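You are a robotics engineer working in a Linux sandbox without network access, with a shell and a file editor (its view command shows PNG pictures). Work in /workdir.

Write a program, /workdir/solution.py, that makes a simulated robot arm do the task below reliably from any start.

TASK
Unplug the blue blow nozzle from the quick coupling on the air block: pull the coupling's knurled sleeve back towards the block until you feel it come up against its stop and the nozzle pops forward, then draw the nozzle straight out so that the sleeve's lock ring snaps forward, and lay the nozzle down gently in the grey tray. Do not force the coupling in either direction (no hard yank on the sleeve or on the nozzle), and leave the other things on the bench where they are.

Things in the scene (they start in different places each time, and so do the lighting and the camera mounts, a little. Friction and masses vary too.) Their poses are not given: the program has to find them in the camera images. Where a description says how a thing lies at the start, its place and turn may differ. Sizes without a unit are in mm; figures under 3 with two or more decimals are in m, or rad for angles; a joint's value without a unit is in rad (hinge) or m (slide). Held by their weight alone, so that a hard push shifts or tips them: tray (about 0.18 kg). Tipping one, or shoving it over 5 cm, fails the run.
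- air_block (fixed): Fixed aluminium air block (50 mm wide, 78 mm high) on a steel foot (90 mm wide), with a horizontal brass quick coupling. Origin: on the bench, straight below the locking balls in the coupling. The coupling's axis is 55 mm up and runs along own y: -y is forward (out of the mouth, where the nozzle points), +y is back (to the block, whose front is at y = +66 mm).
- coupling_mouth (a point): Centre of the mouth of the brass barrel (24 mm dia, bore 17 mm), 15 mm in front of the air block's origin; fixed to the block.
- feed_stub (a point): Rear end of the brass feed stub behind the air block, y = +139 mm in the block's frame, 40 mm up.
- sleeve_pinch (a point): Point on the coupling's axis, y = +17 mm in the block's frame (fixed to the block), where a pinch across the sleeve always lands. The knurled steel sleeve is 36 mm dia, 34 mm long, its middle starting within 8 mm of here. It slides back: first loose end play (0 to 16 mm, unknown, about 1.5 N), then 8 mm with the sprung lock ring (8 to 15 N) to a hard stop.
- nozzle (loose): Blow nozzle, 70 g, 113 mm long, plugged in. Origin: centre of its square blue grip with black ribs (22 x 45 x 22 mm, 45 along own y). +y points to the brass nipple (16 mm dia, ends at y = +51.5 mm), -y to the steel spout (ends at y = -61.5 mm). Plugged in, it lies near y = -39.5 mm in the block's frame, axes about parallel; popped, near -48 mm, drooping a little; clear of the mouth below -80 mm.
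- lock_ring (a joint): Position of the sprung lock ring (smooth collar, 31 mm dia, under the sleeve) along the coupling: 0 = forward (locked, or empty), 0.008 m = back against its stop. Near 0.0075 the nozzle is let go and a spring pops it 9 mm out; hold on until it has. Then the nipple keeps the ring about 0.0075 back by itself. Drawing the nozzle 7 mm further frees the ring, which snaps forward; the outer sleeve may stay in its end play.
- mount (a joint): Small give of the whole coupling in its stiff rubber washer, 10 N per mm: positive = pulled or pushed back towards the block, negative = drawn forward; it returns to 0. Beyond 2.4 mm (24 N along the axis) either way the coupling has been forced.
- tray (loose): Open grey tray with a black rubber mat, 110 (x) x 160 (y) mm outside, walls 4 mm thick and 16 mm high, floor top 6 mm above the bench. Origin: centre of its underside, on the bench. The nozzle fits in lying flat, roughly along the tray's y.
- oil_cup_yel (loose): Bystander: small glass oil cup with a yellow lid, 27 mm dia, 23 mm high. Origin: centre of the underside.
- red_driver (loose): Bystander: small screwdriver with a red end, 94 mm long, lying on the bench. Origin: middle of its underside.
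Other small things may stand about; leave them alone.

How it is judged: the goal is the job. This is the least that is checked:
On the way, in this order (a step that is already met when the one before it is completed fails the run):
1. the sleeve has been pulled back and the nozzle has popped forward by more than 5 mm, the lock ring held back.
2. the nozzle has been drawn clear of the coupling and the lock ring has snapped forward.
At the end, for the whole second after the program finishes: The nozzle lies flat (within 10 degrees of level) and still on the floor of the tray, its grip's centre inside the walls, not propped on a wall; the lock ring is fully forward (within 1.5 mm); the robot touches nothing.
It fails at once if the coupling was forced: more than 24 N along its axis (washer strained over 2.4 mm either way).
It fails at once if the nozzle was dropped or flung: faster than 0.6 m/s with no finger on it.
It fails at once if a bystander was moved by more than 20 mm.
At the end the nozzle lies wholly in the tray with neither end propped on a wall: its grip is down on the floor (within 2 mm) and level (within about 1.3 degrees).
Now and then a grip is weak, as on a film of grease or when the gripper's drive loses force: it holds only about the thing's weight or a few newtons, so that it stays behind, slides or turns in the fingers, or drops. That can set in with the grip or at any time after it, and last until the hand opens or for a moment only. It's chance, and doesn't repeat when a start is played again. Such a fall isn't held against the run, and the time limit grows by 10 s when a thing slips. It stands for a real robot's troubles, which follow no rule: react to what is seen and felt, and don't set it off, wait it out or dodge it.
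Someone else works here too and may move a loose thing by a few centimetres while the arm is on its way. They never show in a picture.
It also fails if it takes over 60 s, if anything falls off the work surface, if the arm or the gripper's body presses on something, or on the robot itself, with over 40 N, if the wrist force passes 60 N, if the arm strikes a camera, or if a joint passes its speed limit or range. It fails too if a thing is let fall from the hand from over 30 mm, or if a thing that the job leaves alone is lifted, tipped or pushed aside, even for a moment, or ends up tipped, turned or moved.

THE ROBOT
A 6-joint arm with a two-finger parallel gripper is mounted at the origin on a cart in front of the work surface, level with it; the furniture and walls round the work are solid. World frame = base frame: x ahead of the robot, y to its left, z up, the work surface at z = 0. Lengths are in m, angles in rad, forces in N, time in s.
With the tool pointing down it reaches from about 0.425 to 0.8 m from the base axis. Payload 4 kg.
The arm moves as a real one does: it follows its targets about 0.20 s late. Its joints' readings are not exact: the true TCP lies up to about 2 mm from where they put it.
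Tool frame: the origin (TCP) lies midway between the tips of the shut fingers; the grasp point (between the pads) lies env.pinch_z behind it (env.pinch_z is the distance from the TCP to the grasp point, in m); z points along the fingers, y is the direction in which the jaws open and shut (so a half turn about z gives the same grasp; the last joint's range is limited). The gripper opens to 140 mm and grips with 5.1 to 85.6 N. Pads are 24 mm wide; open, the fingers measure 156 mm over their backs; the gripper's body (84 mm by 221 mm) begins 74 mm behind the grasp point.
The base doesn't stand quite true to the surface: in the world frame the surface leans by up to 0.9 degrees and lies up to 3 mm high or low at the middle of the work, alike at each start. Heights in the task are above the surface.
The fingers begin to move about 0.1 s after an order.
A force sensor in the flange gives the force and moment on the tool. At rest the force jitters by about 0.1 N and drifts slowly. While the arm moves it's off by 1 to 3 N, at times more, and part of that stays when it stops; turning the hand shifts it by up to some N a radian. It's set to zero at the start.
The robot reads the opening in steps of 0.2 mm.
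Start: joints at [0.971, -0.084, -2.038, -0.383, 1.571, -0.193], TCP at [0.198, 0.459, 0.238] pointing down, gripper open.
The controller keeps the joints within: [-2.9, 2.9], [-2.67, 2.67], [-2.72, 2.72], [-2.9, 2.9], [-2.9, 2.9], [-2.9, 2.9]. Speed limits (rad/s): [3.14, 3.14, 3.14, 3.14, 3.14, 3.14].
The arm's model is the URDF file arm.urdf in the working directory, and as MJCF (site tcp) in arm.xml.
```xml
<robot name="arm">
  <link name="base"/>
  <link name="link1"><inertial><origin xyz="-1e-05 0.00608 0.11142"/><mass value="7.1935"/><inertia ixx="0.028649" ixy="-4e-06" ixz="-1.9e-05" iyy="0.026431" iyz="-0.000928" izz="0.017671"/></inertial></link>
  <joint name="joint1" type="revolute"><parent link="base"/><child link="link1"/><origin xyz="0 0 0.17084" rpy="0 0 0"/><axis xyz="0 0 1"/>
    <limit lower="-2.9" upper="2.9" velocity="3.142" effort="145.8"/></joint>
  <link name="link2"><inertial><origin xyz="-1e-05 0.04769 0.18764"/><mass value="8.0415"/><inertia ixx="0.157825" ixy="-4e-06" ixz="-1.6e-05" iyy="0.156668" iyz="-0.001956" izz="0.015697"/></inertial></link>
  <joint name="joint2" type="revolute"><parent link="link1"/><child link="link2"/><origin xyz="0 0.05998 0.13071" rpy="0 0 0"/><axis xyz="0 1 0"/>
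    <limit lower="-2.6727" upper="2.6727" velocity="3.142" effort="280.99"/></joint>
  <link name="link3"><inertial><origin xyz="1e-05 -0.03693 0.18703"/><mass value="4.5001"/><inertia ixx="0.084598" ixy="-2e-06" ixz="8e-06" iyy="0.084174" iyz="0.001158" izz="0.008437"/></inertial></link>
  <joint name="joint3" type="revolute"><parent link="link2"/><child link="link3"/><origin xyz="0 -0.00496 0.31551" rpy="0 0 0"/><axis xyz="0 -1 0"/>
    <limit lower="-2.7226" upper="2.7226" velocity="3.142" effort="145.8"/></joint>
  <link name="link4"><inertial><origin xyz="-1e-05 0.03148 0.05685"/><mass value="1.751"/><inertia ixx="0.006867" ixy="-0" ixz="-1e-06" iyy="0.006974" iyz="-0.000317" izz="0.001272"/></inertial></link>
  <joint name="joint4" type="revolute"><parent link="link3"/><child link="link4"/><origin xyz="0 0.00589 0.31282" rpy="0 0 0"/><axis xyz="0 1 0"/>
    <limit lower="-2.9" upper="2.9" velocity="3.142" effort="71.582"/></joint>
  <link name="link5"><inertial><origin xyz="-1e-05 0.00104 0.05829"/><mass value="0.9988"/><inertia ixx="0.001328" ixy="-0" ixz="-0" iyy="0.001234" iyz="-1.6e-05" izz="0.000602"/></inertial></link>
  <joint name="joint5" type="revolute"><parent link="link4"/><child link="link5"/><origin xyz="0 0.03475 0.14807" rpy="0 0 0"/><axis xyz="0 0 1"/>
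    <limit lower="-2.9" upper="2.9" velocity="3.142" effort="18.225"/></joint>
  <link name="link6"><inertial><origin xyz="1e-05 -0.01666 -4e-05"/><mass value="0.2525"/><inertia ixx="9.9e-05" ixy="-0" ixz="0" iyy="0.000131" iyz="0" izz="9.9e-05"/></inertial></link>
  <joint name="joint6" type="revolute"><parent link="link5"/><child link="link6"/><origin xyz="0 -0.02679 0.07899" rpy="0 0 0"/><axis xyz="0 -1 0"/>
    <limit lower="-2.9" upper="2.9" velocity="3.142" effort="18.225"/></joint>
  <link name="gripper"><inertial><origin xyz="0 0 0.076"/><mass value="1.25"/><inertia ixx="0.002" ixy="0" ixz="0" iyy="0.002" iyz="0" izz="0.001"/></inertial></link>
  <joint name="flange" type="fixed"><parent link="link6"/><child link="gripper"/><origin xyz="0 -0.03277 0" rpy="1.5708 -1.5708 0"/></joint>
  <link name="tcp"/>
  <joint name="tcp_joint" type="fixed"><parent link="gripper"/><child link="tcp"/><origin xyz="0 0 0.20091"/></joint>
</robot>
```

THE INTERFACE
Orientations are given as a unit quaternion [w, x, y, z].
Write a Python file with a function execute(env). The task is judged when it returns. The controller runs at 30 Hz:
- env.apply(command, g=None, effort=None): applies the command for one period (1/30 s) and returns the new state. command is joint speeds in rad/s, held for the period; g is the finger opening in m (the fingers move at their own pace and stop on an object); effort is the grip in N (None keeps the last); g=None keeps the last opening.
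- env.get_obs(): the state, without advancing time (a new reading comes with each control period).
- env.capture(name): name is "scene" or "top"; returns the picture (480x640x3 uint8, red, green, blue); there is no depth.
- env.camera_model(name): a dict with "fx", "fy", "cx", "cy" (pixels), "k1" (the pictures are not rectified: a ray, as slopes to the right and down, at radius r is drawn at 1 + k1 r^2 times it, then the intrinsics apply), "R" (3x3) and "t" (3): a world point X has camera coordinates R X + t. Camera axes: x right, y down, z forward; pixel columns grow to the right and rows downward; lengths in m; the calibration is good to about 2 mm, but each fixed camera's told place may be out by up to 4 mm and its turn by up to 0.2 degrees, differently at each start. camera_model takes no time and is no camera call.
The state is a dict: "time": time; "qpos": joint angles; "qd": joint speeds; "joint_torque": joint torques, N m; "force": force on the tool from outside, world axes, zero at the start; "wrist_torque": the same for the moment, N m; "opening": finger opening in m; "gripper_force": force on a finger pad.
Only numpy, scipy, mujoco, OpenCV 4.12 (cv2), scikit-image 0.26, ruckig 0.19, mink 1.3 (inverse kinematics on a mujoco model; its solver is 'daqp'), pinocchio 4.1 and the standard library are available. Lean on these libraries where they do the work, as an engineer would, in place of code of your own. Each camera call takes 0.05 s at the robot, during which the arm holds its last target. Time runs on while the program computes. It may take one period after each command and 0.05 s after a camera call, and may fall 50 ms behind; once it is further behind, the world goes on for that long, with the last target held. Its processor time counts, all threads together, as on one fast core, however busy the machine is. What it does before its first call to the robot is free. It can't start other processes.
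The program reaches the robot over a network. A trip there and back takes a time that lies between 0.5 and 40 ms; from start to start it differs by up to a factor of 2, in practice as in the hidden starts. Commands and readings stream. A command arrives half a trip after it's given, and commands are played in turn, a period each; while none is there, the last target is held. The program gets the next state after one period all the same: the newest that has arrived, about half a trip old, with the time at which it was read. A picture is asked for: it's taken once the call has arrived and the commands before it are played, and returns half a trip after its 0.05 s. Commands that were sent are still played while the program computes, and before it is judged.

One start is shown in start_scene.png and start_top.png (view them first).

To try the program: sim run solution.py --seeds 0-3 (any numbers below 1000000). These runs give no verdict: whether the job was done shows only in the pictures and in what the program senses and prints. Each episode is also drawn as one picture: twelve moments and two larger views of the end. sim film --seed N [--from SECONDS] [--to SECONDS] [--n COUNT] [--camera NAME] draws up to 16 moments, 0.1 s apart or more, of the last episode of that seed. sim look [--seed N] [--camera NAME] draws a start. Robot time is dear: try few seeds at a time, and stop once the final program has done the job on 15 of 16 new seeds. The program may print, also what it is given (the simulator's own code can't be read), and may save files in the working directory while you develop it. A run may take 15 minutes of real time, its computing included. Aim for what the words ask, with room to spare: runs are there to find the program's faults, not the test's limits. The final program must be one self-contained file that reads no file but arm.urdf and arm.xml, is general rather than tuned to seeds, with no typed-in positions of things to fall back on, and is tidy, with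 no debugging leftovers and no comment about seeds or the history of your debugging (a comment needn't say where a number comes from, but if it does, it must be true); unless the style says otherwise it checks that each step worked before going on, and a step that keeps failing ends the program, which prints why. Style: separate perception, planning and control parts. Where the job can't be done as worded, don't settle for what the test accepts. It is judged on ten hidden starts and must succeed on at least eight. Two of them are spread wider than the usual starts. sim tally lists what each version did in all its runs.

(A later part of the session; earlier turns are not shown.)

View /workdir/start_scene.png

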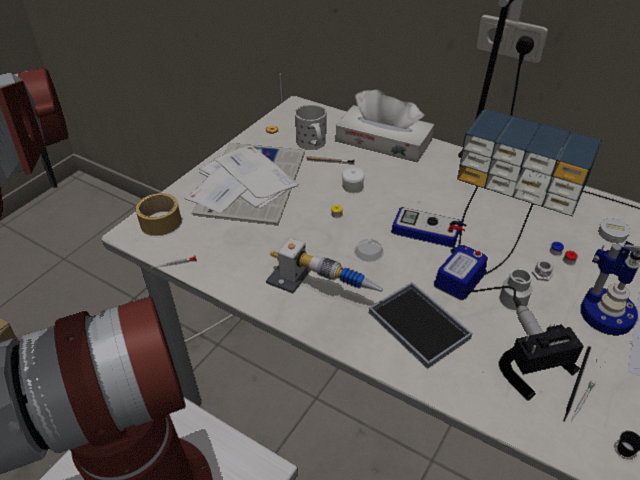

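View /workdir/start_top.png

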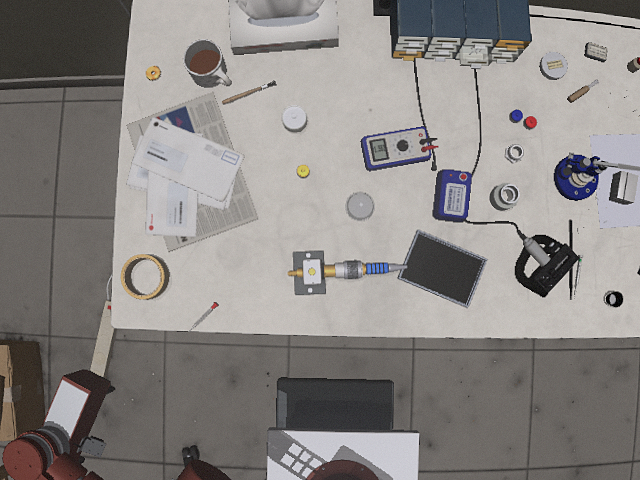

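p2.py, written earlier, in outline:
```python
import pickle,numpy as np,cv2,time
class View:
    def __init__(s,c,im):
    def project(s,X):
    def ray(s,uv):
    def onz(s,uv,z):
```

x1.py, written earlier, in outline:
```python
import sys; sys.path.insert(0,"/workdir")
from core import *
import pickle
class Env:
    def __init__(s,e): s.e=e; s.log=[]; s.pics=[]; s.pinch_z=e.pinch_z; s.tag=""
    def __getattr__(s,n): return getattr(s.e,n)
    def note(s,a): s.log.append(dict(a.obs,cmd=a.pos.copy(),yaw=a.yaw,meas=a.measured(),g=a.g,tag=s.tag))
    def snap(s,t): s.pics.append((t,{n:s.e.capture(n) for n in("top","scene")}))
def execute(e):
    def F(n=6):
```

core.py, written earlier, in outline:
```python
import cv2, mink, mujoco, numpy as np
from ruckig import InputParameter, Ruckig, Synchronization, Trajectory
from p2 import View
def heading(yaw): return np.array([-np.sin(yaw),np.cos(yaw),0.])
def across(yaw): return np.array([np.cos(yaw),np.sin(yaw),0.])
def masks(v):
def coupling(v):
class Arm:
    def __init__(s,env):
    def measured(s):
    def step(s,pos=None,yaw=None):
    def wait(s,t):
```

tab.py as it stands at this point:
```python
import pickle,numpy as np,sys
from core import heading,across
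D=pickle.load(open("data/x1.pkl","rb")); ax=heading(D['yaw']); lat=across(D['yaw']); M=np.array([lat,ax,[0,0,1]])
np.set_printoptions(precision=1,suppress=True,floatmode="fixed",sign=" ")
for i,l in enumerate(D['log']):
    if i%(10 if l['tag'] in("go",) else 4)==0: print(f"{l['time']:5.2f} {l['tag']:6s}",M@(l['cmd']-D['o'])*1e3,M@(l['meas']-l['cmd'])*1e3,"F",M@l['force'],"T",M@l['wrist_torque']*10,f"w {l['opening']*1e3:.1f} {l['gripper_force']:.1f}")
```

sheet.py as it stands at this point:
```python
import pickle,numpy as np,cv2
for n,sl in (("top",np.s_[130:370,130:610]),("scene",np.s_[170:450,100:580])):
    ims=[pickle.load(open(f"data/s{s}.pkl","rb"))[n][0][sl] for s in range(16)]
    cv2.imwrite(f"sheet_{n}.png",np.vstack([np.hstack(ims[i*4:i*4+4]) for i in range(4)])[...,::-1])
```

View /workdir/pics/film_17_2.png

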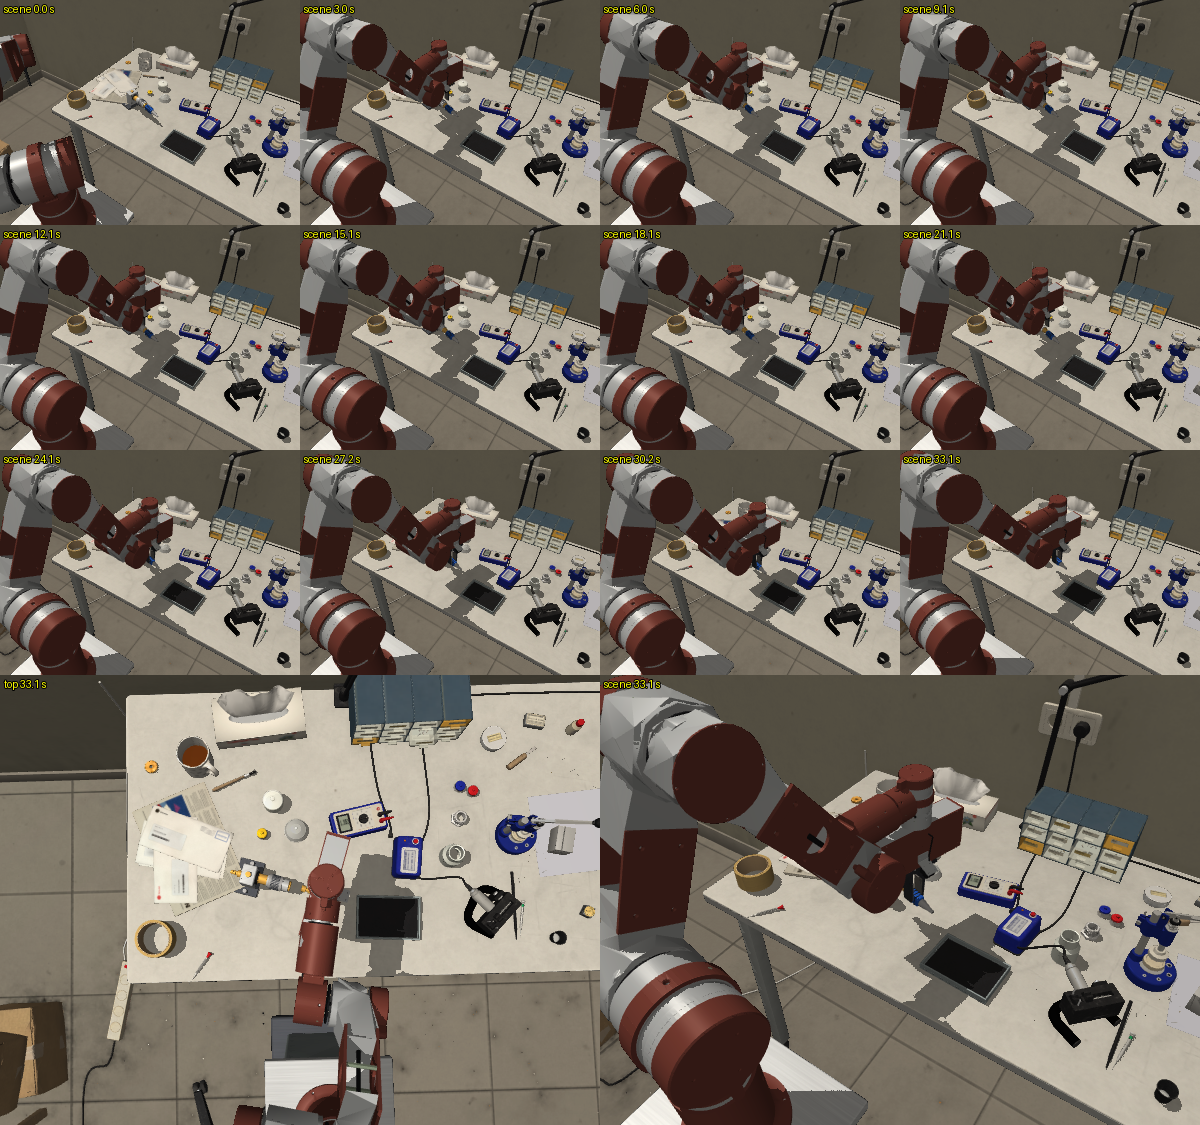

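```bash
cd /workdir; cat > snaps.py <<'E'
from p2 import *
D=pickle.load(open("data/x1.pkl","rb")); rows=[]
for t,p in D['pics']:
    r=[]
    for n in("top","scene"):
        v=View(D['cams'][n],p[n]); u=v.project(D['o']+[0,-.03,0]).astype(int)
        r.append(cv2.resize(p[n][u[1]-55:u[1]+45,u[0]-70:u[0]+70],None,fx=3.5,fy=3.5,interpolation=cv2.INTER_CUBIC))
    r=np.hstack(r); cv2.putText(r,t,(5,20),0,.7,(255,255,0),2); rows.append(r)
cv2.imwrite("z.png",np.hstack([np.vstack(rows[:3]),np.vstack(rows[3:])])[...,::-1])
E
python snaps.py
```

View /workdir/z.png

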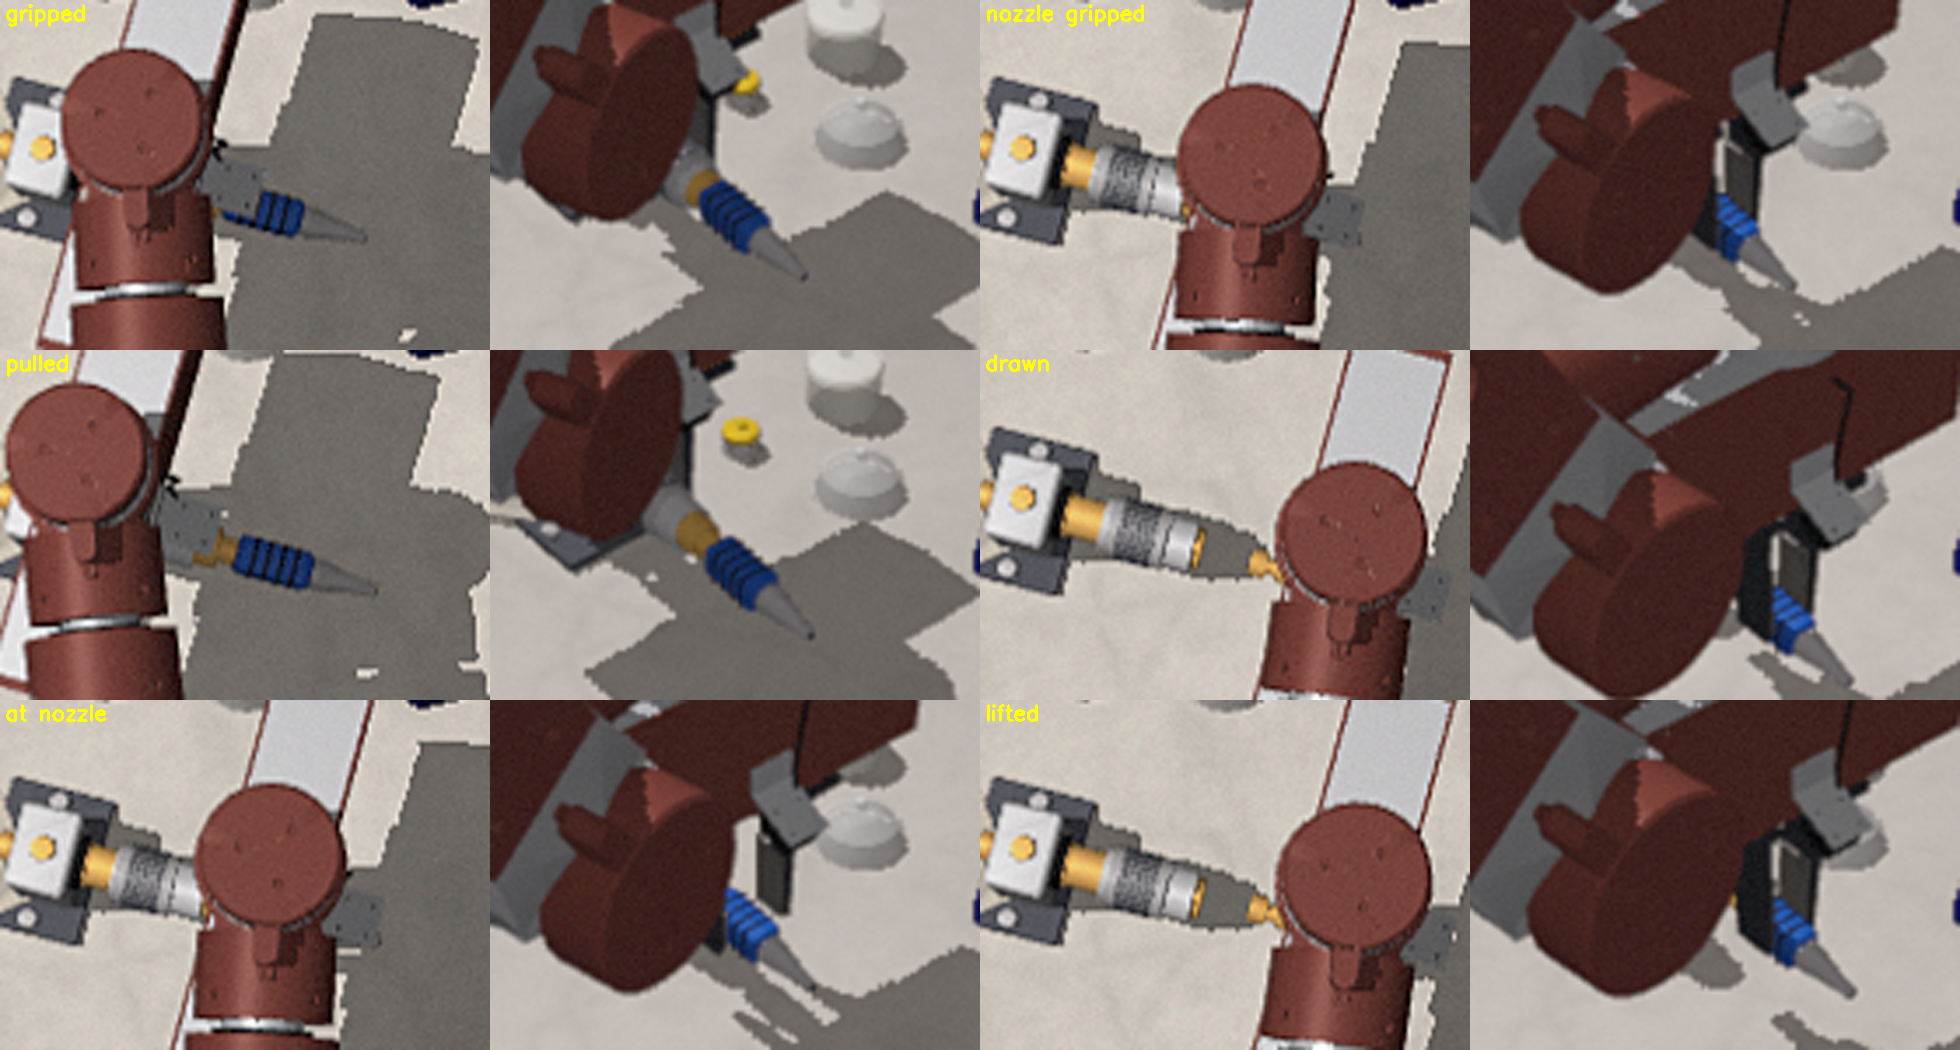

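```bash
cd /workdir; cat > x2.py <<'E'
import sys; sys.path.insert(0,"/workdir")
from x1 import *
def execute(e):
    env=Env(e); arm=Arm(env); arm.g=0.; arm.effort=20
    np.set_printoptions(precision=4,suppress=True)
    for x,y in((.62,.17),(.44,.06),(.64,-.08),(.43,-.25)):
        arm.move([x,y,.13],0.); arm.move([x,y,.0115+.007],v=.15); arm.wait(.7)
        print("sag",(arm.measured()-arm.pos)*1e3,arm.obs["qpos"]-arm.cfg.q,arm.cfg.q)
        f0=np.mean([l['force'] for l in env.log[-6:]],0)
        for k in range(150):
            arm.step(arm.pos-[0,0,.005*DT])
            if (arm.obs["force"]-f0)[2]>1.5: break
        z=arm.measured()[2]-.0115; arm.wait(.5); print("touch",x,y,z*1e3,(arm.measured()[2]-.0115)*1e3,arm.obs["force"]-f0)
        arm.move([x,y,.13])
E
sim run x2.py --seeds 8
cat > p3.py <<'E'
from p2 import *
RES=.002
def ortho(v,img,z,x0,y0,nx,ny):
    gx,gy=np.meshgrid(x0+RES*np.arange(nx),y0+RES*np.arange(ny),indexing="ij")
    uv=v.project(np.stack([gx,gy,np.full_like(gx,z)],-1)).astype(np.float32)
    return cv2.remap(img,uv,None,cv2.INTER_LINEAR,borderValue=1)
def kern(yaw):
    a=RES*np.arange(-52,53); x,y=np.meshgrid(a,a,indexing="ij"); c,s=np.cos(yaw),np.sin(yaw)
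    d=np.maximum(abs(c*x+s*y)-.051,abs(-s*x+c*y)-.076)
    rim=np.clip(1.5-abs(d-.002)/RES,0,1); ins=np.clip(3-abs(d+.005)/RES,0,1); mat=(d<-.012)*1.
    return (rim/rim.sum()-.6*ins/ins.sum()-.4*mat/mat.sum()).astype(np.float32)
def tray(v):
    L=np.clip(v.rgb.max(2),.15,.55); O=ortho(v,L,.016,.25,-.45,300,400); best=(-9,)
    for y in np.radians(np.arange(-90,90,3)):
        R=cv2.matchTemplate(O,kern(y),cv2.TM_CCORR); _,m,_,loc=cv2.minMaxLoc(R)
        best=max(best,(m,.25+RES*(loc[1]+52),-.45+RES*(loc[0]+52),np.degrees(y)))
    return best,ortho(v,v.rgb.max(2),.016,best[1]-.11,best[2]-.12,110,120)
if __name__=="__main__":
  from core import coupling
  ims=[];np.set_printoptions(precision=1,suppress=True)
  for s in range(16):
    D=pickle.load(open(f"data/s{s}.pkl","rb")); t=time.time(); V=[View(D[n+"_cam"],D[n][0]) for n in("top","scene")]
    (a,ia),(b,ib)=[tray(v) for v in V]; ims.append(np.hstack([ia,ib])); c=coupling(V[0])[0]-coupling(V[1])[0]
    print(s,np.array(a)*[100,1e3,1e3,1],np.array(b)*[100,1e3,1e3,1],(np.subtract(a,b)[1:3]-c[:2])*1e3,round(time.time()-t,2))
  cv2.imwrite("z.png",cv2.resize(np.vstack([np.hstack(ims[i*4:i*4+4]) for i in range(4)])*230,None,fx=2,fy=2))
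E
python p3.py
```

View /workdir/z.png

```text
seed 8: ran (29.43 s)
  peaks (forces smoothed over 0.04 s; joint_speed as a share of its limit): {'wrist_N': 28.85, 'joint_speed': 0.36}
  printed:
    sag [2.7248 0.2719 4.3551] [-0.0001 -0.0049  0.0004 -0.0047 -0.0001 -0.0001] [ 0.1183  0.7993 -1.7194 -0.9479  1.5708 -1.4525]
    touch 0.62 0.17 1.1762199899318717 1.1049235445935637 [-11.089   -2.425   13.3368]
    sag [ 2.8721 -0.2189  3.3994] [ 0.0001 -0.005   0.0006 -0.0046 -0.0001 -0.0001] [-0.0816  0.5153 -2.4622 -1.4067  1.5708 -1.6524]
    touch 0.44 0.06 0.9107719996659519 0.7994503181099899 [-15.1457   0.0856  22.2832]
    sag [ 2.607  -0.7946  4.353 ] [-0.0001 -0.0049  0.0004 -0.0046 -0.0001 -0.    ] [-0.2732  0.8032 -1.7105 -0.943   1.5708 -1.844 ]
    touch 0.64 -0.08 -0.9018064576689685 -0.9637954388542462 [-10.4793   2.207   11.9773]
    sag [ 2.1447 -1.9199  3.6784] [-0.0001 -0.005   0.0006 -0.0046  0.     -0.0001] [-0.7202  0.5714 -2.277  -1.2776  1.5708 -2.291 ]
    touch 0.43 -0.25 -1.5238893324847902 -1.6236854617666072 [-13.2328  10.9968  23.0733]
seed 8 drawn, picture: /workdir/pics/film_18_8.png
1 run
0 [  28.1  486.  -160.    18. ] [  15.4  480.  -162.    15. ] [2.5 2.3] 0.75
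1 [  29.6  434.  -210.    -9. ] [  25.  436. -216.   -9.] [2.1 1.7] 0.46
2 [  30.7  502.  -160.    -3. ] [  27.9  494.  -158.    -3. ] [2.3 1.2] 0.54
3 [ 26.2 474.  -54.   -3. ] [ 25. 474. -52.  -3.] [-0.7  2.5] 0.58
4 [  30.5  416.  -174.    -3. ] [  21.3  418.  -174.    -3. ] [-0.   1.8] 0.39
5 [  30.8  434.  -216.    -3. ] [  27.8  436.  -216.    -3. ] [-0.2  2.3] 0.82
6 [  19.6  448.  -100.   -21. ] [ 18. 450. -96. -24.] [0.2 1.7] 0.8
7 [  30.8  488.  -104.   -12. ] [  21.3  484.  -106.   -12. ] [1.1 3.1] 0.49
8 [  28.8  444.  -118.   -15. ] [  18.  448. -116.  -15.] [-13.6  11.9] 0.43
9 [  28.8  482.  -150.   -24. ] [  26.2  476.  -150.   -24. ] [0.5 2.4] 0.5
10 [  24.3  420.  -198.     3. ] [  19.5  422.  -200.     3. ] [0.9 4.3] 0.45
11 [  29.7  440.  -242.     6. ] [  26.9  438.  -242.     6. ] [2.  0.7] 0.43
12 [  30.8  512.  -122.   -18. ] [  28.2  512.  -126.   -18. ] [0.5 0.9] 0.64
13 [  21.1  492.  -112.   -18. ] [  25.2  490.  -110.   -18. ] [ 0.2 -0.7] 0.72
14 [ 31. 574. -36.   6.] [ 12.7 578.  -38.    6. ] [-2.6  1.7] 0.66
15 [  21.5  444.  -196.     3. ] [  27.7  442.  -202.     3. ] [4.4 2.6] 0.72
[ WARN:0@9.970] global loadsave.cpp:1063 imwrite_ Unsupported depth image for selected encoder is fallbacked to CV_8U.
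```

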